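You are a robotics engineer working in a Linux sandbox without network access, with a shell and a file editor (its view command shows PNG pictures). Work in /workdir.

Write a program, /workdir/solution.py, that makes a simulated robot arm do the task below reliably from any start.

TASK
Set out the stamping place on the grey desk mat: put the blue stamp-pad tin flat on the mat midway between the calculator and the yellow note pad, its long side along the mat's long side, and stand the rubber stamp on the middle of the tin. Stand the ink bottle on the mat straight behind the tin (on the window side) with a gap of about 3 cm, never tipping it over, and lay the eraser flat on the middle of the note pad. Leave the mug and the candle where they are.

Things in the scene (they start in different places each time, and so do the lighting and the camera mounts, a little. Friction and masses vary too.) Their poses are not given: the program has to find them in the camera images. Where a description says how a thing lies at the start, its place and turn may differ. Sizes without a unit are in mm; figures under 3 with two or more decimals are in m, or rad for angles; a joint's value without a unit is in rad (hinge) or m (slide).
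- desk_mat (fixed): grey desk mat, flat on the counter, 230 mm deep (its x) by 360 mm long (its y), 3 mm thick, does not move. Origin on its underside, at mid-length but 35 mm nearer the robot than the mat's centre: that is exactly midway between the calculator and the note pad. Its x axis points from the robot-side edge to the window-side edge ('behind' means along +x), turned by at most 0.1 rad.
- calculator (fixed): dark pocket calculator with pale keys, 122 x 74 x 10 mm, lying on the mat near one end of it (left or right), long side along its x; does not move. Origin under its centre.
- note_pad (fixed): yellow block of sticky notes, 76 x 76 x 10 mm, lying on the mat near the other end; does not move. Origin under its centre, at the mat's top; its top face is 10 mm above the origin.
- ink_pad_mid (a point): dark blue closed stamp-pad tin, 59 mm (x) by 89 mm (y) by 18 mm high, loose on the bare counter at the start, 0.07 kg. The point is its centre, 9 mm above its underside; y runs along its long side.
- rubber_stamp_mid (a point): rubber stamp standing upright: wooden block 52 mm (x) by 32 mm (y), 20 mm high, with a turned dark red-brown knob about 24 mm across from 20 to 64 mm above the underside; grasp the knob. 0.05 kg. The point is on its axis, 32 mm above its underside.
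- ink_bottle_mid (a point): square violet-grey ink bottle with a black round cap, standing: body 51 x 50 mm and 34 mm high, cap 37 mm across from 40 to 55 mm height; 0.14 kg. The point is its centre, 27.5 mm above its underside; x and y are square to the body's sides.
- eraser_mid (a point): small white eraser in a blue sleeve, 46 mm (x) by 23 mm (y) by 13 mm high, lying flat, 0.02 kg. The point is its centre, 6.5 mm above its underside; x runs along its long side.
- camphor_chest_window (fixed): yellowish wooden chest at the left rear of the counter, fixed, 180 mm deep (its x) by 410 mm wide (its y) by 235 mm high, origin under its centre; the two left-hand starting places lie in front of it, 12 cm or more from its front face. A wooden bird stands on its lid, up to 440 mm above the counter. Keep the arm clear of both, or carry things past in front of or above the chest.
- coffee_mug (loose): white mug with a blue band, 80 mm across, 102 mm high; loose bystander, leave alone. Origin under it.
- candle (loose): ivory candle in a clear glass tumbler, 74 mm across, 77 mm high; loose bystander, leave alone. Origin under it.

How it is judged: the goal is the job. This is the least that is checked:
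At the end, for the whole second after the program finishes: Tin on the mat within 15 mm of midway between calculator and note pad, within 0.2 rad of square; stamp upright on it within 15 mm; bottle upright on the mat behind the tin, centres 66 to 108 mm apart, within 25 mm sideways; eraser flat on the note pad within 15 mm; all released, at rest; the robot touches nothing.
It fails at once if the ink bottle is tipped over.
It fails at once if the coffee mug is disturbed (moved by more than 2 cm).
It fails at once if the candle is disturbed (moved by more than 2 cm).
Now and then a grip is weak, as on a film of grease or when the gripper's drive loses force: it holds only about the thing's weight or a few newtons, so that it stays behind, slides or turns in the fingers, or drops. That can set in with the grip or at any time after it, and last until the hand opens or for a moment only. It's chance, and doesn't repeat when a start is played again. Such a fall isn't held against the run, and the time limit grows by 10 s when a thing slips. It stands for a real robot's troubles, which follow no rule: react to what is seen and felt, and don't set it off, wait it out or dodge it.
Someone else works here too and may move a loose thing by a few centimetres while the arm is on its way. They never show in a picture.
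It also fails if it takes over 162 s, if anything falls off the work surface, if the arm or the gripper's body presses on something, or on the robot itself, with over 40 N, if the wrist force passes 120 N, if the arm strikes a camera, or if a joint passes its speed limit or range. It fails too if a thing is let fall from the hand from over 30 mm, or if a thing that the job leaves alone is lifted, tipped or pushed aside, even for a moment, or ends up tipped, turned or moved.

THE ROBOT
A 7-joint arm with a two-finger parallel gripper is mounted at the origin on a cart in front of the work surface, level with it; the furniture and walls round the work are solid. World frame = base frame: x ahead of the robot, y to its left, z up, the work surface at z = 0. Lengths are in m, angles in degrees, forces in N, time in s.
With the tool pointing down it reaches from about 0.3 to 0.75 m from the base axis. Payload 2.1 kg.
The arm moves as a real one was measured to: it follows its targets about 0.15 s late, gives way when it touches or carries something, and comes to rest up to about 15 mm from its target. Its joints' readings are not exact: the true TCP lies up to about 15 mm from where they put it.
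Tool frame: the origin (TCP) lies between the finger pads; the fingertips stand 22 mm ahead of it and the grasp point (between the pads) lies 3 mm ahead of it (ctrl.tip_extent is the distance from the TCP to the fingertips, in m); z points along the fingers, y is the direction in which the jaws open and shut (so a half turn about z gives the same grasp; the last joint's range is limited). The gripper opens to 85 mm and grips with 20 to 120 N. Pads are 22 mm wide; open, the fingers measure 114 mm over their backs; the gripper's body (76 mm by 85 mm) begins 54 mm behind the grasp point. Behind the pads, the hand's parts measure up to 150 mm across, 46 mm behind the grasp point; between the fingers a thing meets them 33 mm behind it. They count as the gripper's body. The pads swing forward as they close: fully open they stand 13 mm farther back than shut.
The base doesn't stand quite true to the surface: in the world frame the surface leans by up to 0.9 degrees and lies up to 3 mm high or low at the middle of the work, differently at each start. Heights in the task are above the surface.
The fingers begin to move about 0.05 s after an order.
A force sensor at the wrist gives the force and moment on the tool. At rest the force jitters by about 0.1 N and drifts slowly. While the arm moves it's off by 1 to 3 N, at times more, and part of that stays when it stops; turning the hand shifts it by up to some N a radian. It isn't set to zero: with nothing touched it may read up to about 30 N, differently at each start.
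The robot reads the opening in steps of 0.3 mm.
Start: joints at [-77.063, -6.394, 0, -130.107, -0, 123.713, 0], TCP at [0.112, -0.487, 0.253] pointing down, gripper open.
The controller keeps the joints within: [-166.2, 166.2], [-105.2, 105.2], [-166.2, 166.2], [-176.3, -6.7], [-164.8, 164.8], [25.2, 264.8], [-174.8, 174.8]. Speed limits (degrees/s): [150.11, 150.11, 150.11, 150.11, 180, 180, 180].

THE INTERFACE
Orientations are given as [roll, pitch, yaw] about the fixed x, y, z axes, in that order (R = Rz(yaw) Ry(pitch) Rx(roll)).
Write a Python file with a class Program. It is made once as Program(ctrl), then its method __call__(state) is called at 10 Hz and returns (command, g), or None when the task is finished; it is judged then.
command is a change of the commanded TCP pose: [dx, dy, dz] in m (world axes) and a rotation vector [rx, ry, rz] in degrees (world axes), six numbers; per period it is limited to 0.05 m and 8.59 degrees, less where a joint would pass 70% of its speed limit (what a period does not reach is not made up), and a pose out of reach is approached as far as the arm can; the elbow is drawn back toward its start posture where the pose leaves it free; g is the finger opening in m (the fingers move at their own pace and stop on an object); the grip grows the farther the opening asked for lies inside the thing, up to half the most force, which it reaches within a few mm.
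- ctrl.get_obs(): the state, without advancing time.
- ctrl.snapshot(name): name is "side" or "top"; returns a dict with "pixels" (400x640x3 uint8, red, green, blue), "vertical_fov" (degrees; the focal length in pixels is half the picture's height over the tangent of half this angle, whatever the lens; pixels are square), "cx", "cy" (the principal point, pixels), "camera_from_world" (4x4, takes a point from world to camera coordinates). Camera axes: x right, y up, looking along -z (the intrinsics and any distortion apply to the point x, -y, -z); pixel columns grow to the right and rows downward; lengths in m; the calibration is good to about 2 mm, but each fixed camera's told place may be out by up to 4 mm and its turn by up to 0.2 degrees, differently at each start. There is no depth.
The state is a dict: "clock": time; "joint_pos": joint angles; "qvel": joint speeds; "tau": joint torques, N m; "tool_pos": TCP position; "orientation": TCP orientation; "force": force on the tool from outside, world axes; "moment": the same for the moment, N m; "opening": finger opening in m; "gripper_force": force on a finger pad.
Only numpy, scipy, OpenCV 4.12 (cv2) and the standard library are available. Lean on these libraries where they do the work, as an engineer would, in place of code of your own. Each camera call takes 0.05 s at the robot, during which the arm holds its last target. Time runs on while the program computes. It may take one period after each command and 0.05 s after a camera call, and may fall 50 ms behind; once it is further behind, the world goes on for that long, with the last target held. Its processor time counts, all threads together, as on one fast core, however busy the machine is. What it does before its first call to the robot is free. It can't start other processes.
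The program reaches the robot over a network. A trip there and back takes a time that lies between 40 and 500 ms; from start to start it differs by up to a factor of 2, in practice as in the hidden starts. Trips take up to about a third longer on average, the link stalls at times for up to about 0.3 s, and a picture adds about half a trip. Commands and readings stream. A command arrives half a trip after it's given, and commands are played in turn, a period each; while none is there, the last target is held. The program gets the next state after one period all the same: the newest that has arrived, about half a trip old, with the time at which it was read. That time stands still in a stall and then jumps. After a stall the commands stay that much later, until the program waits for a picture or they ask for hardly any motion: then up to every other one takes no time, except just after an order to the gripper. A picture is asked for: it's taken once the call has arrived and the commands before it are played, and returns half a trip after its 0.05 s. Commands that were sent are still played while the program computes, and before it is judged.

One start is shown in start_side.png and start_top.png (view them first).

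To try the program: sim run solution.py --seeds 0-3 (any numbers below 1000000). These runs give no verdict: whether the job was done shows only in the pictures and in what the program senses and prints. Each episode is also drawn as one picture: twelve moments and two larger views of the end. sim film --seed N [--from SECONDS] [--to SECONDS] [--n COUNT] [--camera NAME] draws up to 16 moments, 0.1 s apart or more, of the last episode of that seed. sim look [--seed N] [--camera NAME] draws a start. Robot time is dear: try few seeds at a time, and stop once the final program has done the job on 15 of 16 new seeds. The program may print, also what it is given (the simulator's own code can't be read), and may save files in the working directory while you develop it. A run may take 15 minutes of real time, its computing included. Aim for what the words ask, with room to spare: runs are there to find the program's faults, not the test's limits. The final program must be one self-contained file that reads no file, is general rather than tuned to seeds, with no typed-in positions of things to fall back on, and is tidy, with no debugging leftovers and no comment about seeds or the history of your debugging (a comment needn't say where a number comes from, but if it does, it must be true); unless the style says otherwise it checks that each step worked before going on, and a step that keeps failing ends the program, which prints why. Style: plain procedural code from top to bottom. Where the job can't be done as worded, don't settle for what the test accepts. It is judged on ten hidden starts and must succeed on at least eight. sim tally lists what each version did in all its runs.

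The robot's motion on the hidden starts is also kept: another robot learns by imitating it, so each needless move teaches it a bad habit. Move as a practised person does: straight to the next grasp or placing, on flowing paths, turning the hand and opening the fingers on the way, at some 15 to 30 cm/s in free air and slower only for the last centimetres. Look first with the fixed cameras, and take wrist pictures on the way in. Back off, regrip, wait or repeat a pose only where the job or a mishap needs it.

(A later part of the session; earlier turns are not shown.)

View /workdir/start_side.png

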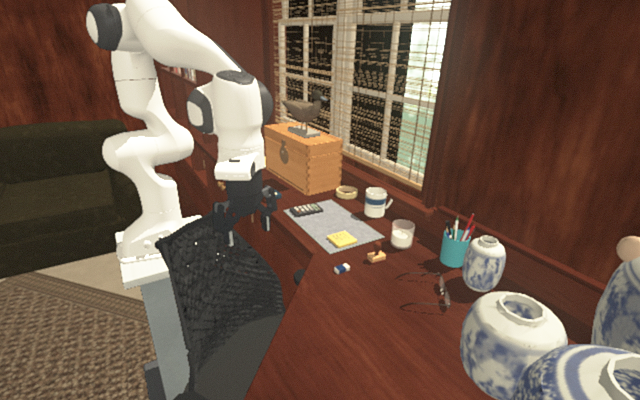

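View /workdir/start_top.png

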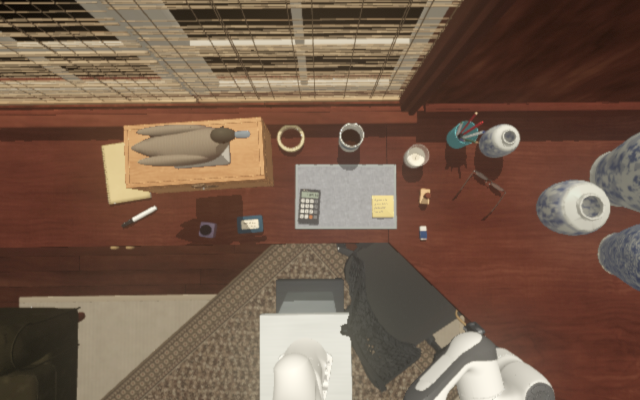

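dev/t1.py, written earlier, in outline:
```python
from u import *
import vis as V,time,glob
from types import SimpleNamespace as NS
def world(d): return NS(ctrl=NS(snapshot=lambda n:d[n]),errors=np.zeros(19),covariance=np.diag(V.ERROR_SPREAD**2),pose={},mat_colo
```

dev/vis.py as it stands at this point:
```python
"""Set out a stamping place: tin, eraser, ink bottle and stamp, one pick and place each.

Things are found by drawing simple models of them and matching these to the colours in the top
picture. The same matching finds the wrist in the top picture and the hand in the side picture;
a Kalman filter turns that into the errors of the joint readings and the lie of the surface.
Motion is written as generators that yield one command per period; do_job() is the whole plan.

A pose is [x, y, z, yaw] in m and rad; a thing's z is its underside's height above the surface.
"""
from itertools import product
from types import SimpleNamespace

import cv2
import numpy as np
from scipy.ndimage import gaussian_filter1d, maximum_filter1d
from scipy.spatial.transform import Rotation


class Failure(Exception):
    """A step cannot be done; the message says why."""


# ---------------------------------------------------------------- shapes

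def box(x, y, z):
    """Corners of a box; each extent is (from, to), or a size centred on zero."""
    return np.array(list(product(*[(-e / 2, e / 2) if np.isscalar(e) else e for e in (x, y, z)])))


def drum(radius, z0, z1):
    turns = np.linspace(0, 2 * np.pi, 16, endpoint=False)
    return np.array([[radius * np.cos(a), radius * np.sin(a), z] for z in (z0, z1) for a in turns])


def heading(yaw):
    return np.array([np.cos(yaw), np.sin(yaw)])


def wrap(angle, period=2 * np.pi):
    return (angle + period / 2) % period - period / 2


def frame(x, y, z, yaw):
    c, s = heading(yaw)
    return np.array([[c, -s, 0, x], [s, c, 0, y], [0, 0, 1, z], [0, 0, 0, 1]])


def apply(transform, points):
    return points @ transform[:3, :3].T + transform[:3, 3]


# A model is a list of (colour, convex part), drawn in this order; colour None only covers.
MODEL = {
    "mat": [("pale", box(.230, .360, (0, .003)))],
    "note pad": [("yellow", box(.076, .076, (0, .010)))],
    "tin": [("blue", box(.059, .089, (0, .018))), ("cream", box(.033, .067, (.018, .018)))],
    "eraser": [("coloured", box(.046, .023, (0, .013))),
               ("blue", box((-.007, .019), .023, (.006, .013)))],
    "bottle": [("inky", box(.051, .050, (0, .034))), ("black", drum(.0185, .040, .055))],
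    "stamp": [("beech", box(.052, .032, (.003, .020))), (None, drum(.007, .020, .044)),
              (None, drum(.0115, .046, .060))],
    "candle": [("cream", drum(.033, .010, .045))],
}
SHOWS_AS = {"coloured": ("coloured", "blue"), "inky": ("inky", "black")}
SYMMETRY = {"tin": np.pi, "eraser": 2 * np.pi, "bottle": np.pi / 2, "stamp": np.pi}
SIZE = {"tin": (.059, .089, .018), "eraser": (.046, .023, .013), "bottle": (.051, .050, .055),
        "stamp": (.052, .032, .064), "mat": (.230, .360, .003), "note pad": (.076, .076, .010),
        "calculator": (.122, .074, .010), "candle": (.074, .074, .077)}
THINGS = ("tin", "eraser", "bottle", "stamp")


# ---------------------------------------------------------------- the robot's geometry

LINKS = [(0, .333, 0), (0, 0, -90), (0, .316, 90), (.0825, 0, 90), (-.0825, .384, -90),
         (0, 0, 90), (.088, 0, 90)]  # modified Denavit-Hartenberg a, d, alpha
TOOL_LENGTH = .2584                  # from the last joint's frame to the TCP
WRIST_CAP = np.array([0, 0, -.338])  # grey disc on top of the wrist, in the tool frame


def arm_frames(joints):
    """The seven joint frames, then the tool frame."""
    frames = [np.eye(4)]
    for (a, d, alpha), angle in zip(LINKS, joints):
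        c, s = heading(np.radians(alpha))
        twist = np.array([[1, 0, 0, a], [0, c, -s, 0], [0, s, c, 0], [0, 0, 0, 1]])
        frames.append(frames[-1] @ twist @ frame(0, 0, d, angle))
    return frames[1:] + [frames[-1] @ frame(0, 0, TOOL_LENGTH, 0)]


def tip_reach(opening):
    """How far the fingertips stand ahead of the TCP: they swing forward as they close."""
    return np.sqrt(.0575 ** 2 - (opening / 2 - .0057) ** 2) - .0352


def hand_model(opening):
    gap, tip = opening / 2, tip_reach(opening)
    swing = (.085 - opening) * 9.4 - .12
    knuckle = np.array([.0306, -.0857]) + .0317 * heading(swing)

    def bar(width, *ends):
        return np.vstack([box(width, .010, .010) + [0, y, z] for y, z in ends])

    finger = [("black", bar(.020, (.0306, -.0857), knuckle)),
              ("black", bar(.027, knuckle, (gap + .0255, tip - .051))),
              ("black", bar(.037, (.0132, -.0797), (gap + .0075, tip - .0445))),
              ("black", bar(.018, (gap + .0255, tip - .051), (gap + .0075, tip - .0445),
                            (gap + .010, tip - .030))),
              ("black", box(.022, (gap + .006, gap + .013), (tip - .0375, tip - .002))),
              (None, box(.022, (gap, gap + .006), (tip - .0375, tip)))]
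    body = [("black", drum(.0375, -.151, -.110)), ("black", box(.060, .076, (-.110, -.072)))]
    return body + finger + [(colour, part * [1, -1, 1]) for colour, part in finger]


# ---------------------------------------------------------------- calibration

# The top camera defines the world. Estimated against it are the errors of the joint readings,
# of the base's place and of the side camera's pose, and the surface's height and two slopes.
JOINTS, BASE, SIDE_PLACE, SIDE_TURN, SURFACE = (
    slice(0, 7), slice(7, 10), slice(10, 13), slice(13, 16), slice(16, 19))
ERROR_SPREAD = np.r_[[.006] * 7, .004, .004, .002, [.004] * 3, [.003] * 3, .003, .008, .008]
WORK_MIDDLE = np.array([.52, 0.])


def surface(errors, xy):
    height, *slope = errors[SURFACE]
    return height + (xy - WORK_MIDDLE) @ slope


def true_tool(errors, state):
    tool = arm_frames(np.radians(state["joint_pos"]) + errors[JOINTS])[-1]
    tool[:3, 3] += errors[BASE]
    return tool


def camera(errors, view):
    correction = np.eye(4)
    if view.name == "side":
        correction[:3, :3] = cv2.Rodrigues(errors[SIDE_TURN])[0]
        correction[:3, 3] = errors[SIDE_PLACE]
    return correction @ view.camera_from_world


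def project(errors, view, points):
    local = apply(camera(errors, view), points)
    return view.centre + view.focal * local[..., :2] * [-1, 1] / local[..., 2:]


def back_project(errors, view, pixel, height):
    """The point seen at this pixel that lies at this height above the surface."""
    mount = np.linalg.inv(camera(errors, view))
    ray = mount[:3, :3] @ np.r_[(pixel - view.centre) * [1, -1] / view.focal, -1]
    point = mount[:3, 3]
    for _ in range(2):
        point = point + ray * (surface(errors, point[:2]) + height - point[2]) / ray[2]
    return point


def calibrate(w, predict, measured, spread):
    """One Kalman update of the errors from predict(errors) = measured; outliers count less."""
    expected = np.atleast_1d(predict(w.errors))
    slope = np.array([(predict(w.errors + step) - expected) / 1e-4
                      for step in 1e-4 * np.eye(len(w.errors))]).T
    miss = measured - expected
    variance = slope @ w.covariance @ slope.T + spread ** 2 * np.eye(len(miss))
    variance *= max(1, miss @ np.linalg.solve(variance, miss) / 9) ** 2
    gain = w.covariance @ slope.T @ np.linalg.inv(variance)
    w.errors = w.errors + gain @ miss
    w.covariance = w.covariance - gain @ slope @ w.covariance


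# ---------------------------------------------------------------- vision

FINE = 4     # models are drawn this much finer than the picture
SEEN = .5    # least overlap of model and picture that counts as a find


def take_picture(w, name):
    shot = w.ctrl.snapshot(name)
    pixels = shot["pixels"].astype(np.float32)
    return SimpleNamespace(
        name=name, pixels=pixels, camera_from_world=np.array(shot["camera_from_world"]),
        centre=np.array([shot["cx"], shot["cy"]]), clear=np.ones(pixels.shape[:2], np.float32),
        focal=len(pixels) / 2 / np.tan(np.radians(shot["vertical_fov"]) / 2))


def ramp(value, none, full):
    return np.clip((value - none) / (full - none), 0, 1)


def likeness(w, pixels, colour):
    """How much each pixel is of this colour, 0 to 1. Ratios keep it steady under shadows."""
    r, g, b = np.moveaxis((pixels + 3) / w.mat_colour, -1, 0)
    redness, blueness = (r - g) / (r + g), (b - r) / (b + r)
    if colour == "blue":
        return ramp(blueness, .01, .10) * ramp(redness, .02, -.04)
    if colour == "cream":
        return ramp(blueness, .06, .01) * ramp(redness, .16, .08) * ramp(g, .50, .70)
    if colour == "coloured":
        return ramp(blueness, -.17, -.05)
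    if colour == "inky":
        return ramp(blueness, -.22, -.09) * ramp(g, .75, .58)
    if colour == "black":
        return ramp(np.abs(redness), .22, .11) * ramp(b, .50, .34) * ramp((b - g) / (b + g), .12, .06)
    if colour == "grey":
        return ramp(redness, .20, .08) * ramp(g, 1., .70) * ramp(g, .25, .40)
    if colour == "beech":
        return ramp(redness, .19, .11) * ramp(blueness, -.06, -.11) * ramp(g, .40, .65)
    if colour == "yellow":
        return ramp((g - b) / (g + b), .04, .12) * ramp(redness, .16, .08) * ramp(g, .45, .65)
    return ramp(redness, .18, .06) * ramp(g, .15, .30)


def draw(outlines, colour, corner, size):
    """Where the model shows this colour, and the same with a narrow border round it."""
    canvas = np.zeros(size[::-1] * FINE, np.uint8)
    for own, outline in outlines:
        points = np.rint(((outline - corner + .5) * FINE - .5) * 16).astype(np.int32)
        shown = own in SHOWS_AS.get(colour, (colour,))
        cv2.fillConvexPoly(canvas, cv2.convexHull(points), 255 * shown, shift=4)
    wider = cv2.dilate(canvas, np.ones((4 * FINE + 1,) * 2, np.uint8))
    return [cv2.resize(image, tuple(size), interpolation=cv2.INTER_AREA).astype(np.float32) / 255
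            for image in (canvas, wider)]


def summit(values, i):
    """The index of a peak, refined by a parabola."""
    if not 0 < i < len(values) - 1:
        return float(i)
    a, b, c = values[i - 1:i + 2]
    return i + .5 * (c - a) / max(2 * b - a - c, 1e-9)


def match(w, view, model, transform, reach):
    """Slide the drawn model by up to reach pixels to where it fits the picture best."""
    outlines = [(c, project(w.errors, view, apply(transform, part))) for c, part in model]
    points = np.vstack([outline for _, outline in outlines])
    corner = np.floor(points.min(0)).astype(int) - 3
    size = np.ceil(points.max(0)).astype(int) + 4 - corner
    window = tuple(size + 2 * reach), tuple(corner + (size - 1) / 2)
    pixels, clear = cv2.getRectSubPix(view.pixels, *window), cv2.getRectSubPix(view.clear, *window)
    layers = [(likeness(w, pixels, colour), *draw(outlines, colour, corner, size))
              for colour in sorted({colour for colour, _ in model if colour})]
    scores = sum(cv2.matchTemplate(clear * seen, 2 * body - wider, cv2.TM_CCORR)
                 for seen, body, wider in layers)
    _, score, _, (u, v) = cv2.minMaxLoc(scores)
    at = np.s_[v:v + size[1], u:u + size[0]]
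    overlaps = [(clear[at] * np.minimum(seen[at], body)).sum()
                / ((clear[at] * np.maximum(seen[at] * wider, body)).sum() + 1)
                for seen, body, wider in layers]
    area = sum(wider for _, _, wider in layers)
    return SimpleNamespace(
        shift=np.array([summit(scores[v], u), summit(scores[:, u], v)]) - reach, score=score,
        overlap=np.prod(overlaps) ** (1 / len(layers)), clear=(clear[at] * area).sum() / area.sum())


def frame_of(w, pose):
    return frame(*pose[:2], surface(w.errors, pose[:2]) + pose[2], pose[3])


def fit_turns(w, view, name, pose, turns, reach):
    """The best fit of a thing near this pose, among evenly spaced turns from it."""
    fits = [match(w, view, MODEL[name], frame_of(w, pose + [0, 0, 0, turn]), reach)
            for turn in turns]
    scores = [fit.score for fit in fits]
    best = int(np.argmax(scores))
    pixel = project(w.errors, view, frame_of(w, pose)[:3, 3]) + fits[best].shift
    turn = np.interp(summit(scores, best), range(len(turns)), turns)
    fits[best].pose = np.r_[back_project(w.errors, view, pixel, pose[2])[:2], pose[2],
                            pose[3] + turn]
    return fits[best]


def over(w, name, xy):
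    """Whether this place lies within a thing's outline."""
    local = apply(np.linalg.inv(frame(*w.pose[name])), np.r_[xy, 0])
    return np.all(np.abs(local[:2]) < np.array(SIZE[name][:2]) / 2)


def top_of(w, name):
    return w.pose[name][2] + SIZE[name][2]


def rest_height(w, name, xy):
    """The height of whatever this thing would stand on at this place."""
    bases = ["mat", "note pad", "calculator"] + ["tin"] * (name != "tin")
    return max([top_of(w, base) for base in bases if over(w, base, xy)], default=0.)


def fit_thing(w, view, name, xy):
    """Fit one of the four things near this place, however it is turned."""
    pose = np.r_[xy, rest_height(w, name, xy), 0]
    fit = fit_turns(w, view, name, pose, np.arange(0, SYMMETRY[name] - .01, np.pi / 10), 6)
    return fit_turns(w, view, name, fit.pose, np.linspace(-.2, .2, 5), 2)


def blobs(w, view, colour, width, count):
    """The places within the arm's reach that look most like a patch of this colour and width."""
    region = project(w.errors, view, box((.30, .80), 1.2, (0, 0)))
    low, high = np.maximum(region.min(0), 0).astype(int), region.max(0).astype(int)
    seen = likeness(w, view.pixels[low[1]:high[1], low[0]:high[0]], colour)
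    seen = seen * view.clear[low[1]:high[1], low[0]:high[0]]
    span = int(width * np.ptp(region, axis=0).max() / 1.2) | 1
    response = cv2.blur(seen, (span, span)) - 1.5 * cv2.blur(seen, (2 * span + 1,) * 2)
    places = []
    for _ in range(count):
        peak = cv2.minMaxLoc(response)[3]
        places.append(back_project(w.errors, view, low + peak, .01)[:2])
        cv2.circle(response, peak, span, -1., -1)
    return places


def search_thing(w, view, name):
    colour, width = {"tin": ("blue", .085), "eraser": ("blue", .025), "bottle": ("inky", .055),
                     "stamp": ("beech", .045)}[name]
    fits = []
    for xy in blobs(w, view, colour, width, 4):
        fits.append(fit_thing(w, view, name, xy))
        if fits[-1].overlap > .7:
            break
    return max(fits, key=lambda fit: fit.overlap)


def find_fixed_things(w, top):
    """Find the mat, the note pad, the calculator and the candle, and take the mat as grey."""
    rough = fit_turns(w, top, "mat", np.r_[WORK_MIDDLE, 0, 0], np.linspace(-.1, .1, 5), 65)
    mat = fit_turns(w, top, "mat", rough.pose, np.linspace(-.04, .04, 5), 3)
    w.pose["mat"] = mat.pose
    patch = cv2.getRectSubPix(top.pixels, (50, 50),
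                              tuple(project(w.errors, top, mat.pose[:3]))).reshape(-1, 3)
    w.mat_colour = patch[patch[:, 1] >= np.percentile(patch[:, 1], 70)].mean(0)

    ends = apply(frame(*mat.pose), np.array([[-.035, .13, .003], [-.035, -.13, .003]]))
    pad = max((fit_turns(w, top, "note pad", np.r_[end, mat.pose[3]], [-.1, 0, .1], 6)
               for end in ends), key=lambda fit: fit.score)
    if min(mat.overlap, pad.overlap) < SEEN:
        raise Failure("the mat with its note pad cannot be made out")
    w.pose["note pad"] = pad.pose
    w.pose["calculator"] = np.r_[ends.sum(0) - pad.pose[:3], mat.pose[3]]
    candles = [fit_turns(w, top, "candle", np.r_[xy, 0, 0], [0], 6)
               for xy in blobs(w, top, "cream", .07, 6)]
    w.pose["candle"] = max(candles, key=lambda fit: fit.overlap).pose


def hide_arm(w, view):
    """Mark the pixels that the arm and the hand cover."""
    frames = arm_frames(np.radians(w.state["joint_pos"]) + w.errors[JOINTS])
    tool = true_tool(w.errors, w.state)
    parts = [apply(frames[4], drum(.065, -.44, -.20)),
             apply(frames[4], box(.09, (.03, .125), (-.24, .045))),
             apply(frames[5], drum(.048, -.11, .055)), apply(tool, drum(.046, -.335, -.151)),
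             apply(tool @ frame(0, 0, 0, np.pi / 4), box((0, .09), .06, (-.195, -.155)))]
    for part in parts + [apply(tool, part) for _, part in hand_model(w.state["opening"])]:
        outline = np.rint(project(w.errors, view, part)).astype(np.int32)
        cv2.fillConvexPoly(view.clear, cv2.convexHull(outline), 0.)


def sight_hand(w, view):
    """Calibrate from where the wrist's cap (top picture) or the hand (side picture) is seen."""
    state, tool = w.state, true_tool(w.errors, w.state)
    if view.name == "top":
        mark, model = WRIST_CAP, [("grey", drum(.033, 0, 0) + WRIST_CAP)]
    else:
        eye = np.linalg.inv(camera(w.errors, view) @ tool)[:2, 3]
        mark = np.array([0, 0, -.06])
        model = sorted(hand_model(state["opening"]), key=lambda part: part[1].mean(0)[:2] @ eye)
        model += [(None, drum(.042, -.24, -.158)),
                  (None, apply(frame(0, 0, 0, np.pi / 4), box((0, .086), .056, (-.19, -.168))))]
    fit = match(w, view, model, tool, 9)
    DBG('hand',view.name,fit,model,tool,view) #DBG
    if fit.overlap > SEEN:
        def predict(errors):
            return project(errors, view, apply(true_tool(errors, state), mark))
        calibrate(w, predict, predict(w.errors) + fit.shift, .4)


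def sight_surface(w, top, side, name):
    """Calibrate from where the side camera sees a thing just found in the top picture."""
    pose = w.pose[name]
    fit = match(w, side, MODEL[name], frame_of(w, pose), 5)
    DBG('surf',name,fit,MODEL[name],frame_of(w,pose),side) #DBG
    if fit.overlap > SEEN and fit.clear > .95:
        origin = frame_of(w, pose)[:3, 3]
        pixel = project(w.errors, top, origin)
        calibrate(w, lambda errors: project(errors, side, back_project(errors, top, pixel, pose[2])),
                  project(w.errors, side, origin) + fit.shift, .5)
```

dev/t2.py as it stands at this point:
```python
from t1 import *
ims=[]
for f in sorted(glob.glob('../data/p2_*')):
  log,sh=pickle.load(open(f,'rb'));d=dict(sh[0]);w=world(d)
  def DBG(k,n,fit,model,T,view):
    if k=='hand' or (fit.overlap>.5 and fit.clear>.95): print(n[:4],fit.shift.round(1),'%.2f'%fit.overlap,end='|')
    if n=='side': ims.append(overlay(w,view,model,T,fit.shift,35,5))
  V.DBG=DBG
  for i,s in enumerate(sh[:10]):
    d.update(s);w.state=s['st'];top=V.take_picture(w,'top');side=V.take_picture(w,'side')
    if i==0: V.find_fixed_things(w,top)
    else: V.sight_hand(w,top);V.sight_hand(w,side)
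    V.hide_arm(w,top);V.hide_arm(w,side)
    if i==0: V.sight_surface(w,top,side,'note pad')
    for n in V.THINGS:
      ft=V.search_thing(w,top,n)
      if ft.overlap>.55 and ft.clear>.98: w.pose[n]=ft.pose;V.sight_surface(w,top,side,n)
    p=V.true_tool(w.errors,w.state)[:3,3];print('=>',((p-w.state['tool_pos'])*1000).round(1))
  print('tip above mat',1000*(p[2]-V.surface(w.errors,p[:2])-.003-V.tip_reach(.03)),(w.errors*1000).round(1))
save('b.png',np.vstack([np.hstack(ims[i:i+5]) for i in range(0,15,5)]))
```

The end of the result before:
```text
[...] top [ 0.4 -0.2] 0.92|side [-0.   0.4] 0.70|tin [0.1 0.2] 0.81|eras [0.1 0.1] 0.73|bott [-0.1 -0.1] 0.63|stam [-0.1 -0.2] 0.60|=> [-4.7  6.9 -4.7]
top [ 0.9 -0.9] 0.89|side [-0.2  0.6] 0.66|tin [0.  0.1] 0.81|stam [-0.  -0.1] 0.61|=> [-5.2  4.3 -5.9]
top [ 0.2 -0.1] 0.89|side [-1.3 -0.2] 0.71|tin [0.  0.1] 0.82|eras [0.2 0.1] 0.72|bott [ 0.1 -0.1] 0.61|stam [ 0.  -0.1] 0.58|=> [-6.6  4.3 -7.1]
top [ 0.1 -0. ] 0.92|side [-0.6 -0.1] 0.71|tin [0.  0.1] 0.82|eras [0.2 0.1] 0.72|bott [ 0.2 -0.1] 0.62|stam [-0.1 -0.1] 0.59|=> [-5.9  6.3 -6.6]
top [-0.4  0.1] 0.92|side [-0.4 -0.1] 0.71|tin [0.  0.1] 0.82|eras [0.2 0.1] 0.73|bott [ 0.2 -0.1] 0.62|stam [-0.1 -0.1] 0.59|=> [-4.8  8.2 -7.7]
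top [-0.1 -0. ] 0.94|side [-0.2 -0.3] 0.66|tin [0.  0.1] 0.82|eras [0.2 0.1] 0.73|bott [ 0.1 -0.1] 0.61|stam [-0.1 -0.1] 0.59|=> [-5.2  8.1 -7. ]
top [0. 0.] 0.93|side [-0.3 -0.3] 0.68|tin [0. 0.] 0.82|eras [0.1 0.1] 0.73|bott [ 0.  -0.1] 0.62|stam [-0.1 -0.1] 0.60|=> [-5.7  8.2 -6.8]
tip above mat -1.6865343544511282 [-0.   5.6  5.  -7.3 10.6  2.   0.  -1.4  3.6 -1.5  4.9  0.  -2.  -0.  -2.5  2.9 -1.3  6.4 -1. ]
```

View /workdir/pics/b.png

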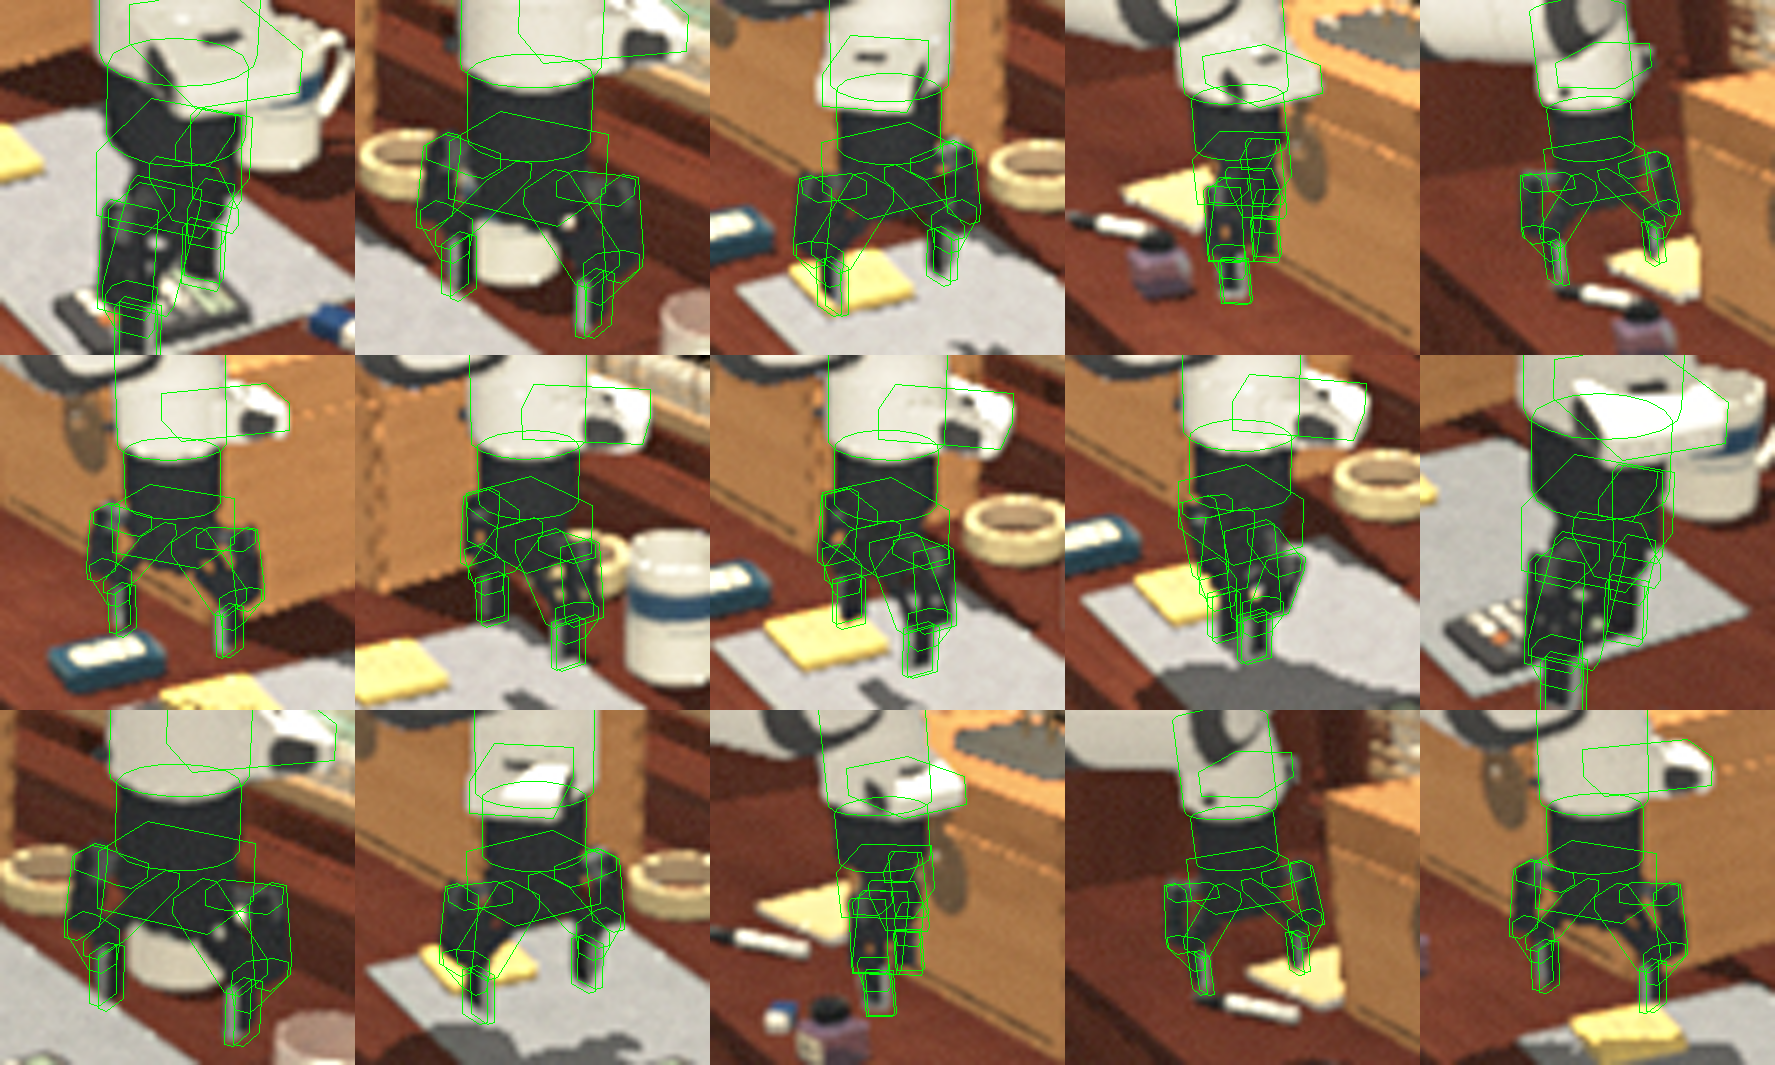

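```bash
cd /workdir/dev; python3 - <<'E'
s=open('vis.py').read()
s=s.replace('''    body = [("black", drum(.0375, -.151, -.110)), ("black", box(.060, .076, (-.110, -.072)))]''','''    body = [("black", np.vstack([drum(.0375, -.151, -.115), box(.034, .072, (-.100, -.090))])),
            ("black", box(.030, .070, (-.090, -.070)))]''')
s=s.replace('box((0, .086), .056, (-.19, -.168))','box((0, .086), .062, (-.19, -.162))')
s=s.replace('''for xy in blobs(w, top, "cream", .07, 6)]''','''for xy in blobs(w, top, "cream", .07, 6) if not over(w, "mat", xy)]''')
open('vis.py','w').write(s)
E
cat > t3.py <<'E'
from t1 import *
from scipy.optimize import least_squares
OB=[]
for e,f in enumerate(sorted(glob.glob('../data/p2_*'))):
  log,sh=pickle.load(open(f,'rb'));d=dict(sh[0]);w=world(d)
  V.find_fixed_things(w,V.take_picture(w,'top'))
  def DBG(k,n,fit,model,T,view):
    m=V.WRIST_CAP if n=='top' else np.array([0,0,-.06])
    OB.append((e,w.state,view,m,V.project(w.errors,view,V.apply(T,m))+fit.shift,fit.overlap))
  V.DBG=DBG
  for s in sh[1:10]:
    d.update(s);w.state=s['st']
    for n in('top','side'):V.sight_hand(w,V.take_picture(w,n))
print(np.array([o[5] for o in OB[1::2]]))
def res(x,use):
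  g=x[57:]*use;r=[]
  for e,st,v,m,px,_ in OB:
    E=x[19*e:19*e+19]*V.ERROR_SPREAD;E[:7]+=g[4:11]*st['tau']*1e-3
    m=m+(g[:3]*[0,0,1] if v.name=='top' else np.array([0,0,g[3]]))*1e-3
    P=V.apply(V.true_tool(E,st),m)
    if v.name=='top': P=P+fk(st['joint_pos'])[5][:3,:3]@[g[0],0,g[1]]*1e-3
    r+=list(V.project(E,v,P)-px+g[11])
  return np.r_[np.array(r)/.25,x[:57],x[57:]*.03]
for use in ([0]*12,[0,0,1]+[0]*9,[1,1,1,1]+[0]*8,[0,0,1,0,0,1,1,1,1,1,0,0],[0,0,1]+[0]*8+[1],[1]*12):
  s=least_squares(res,np.zeros(69),args=(np.array(use),),max_nfev=6);print(round(s.cost,1),s.x[57:]);print(s.x[:57].reshape(3,19)[:,:10]);print((s.fun[:108]*.25).reshape(3,9,4).mean(0).T)
E
python3 t3.py
```

```text
[0.67 0.75 0.72 0.69 0.7  0.71 0.72 0.72 0.69 0.73 0.75 0.72 0.72 0.73 0.72 0.75 0.71 0.71 0.7  0.73 0.72 0.7  0.71 0.71 0.72 0.68 0.71]
52.1 [0. 0. 0. 0. 0. 0. 0. 0. 0. 0. 0. 0.]
[[-0.21  0.78  0.77 -0.46  1.43  0.46  0.    0.86  0.09 -0.55]
 [-0.44  1.54  0.79 -0.48  1.65  0.51  0.    0.77  0.4  -0.42]
 [-0.17  1.36  0.93 -0.94  1.89  1.12 -0.   -0.34  0.96 -1.04]]
[[-0.01 -0.09  0.13 -0.28  0.01 -0.09  0.28  0.08  0.01]
 [-0.2  -0.08 -0.13  0.05  0.16 -0.02 -0.04  0.09  0.14]
 [-0.45  0.11 -0.09 -0.41  0.21  0.1   0.24  0.15  0.22]
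 [-0.07  0.02  0.3  -0.12 -0.04 -0.29 -0.12  0.11  0.21]]
50.2 [0.   0.   3.29 0.   0.   0.   0.   0.   0.   0.   0.   0.  ]
[[-0.21  0.59  0.77 -0.14  1.32  0.19 -0.    0.78  0.07  0.08]
 [-0.44  1.33  0.78 -0.17  1.53  0.23  0.    0.69  0.38  0.21]
 [-0.17  1.15  0.92 -0.63  1.79  0.84 -0.   -0.42  0.94 -0.4 ]]
[[-0.07 -0.11  0.14 -0.27  0.08 -0.08  0.27  0.07  0.01]
 [-0.17 -0.02 -0.13  0.03  0.19 -0.03 -0.06  0.08  0.09]
 [-0.47  0.1  -0.06 -0.43  0.16  0.1   0.24  0.18  0.26]
 [-0.08 -0.01  0.31 -0.12 -0.06 -0.29 -0.14  0.12  0.24]]
32.3 [-2.76  5.72  1.12  6.72  0.    0.    0.    0.    0.    0.    0.    0.  ]
[[ 0.46  0.4   1.39  0.31 -0.19 -0.44 -0.    1.22  0.14  0.06]
 [ 0.23  1.16  1.42  0.28  0.02 -0.39 -0.    1.14  0.47  0.16]
 [ 0.51  0.98  1.55 -0.17  0.25  0.25 -0.    0.05  1.03 -0.47]]
[[-0.07 -0.06  0.17 -0.04 -0.08 -0.04  0.06  0.03  0.04]
 [-0.12 -0.1  -0.06  0.   -0.05  0.06  0.02  0.16  0.13]
 [-0.22  0.07 -0.04 -0.4   0.09  0.04  0.1   0.15  0.25]
 [-0.12  0.01  0.33 -0.03 -0.06 -0.24 -0.14  0.11  0.16]]
46.4 [-0.    0.    2.68 -0.   -0.   -0.06  0.16  0.04  3.78  1.15  0.    0.  ]
[[-0.09  0.23  0.67 -0.36  1.13 -0.15  0.    0.79  0.05  0.03]
 [-0.32  0.98  0.69 -0.39  1.33 -0.1  -0.    0.71  0.36  0.17]
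 [-0.04  0.79  0.82 -0.83  1.59  0.47  0.   -0.42  0.92 -0.45]]
[[-0.01 -0.03  0.26 -0.3   0.16 -0.08  0.2  -0.03 -0.12]
 [-0.17 -0.05 -0.06  0.06  0.1   0.02 -0.11  0.08  0.12]
 [-0.42  0.   -0.04 -0.43  0.09  0.16  0.22  0.22  0.29]
 [-0.09  0.03  0.29 -0.14 -0.03 -0.34 -0.04  0.13  0.18]]
49.0 [-0.   -0.    2.89 -0.    0.    0.    0.    0.    0.    0.    0.   -0.54]
[[-0.19  0.53  0.72 -0.3   1.36  0.19 -0.    0.47 -0.24  0.04]
 [-0.42  1.27  0.73 -0.32  1.57  0.23  0.    0.4   0.07  0.17]
 [-0.15  1.08  0.87 -0.77  1.83  0.83 -0.   -0.72  0.64 -0.42]]
[[-0.06 -0.1   0.13 -0.24  0.08 -0.08  0.27  0.06 -0.02]
 [-0.14 -0.02 -0.13  0.05  0.17 -0.03 -0.08  0.07  0.07]
 [-0.45  0.13 -0.08 -0.44  0.17  0.08  0.24  0.16  0.24]
 [-0.03 -0.    0.31 -0.12 -0.07 -0.3  -0.16  0.11  0.23]]
27.4 [-1.67  5.98  1.68  5.26 -0.71 -0.08  0.23 -0.05  1.01 -0.74  0.   -0.36]
[[ 0.55 -0.19  1.39  0.13 -0.07 -0.34 -0.    0.82 -0.07  0.05]
 [ 0.32  0.57  1.42  0.1   0.12 -0.29 -0.    0.76  0.24  0.15]
 [ 0.63  0.42  1.55 -0.38  0.39  0.34 -0.   -0.34  0.81 -0.45]]
[[ 0.03 -0.04  0.22  0.09 -0.05 -0.09  0.   -0.06 -0.1 ]
 [-0.04 -0.08 -0.08 -0.01 -0.04  0.05  0.03  0.12  0.05]
 [-0.21  0.13 -0.07 -0.33  0.09 -0.02  0.11  0.09  0.23]
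 [-0.07  0.07  0.31 -0.06  0.02 -0.28 -0.11  0.09  0.02]]
```

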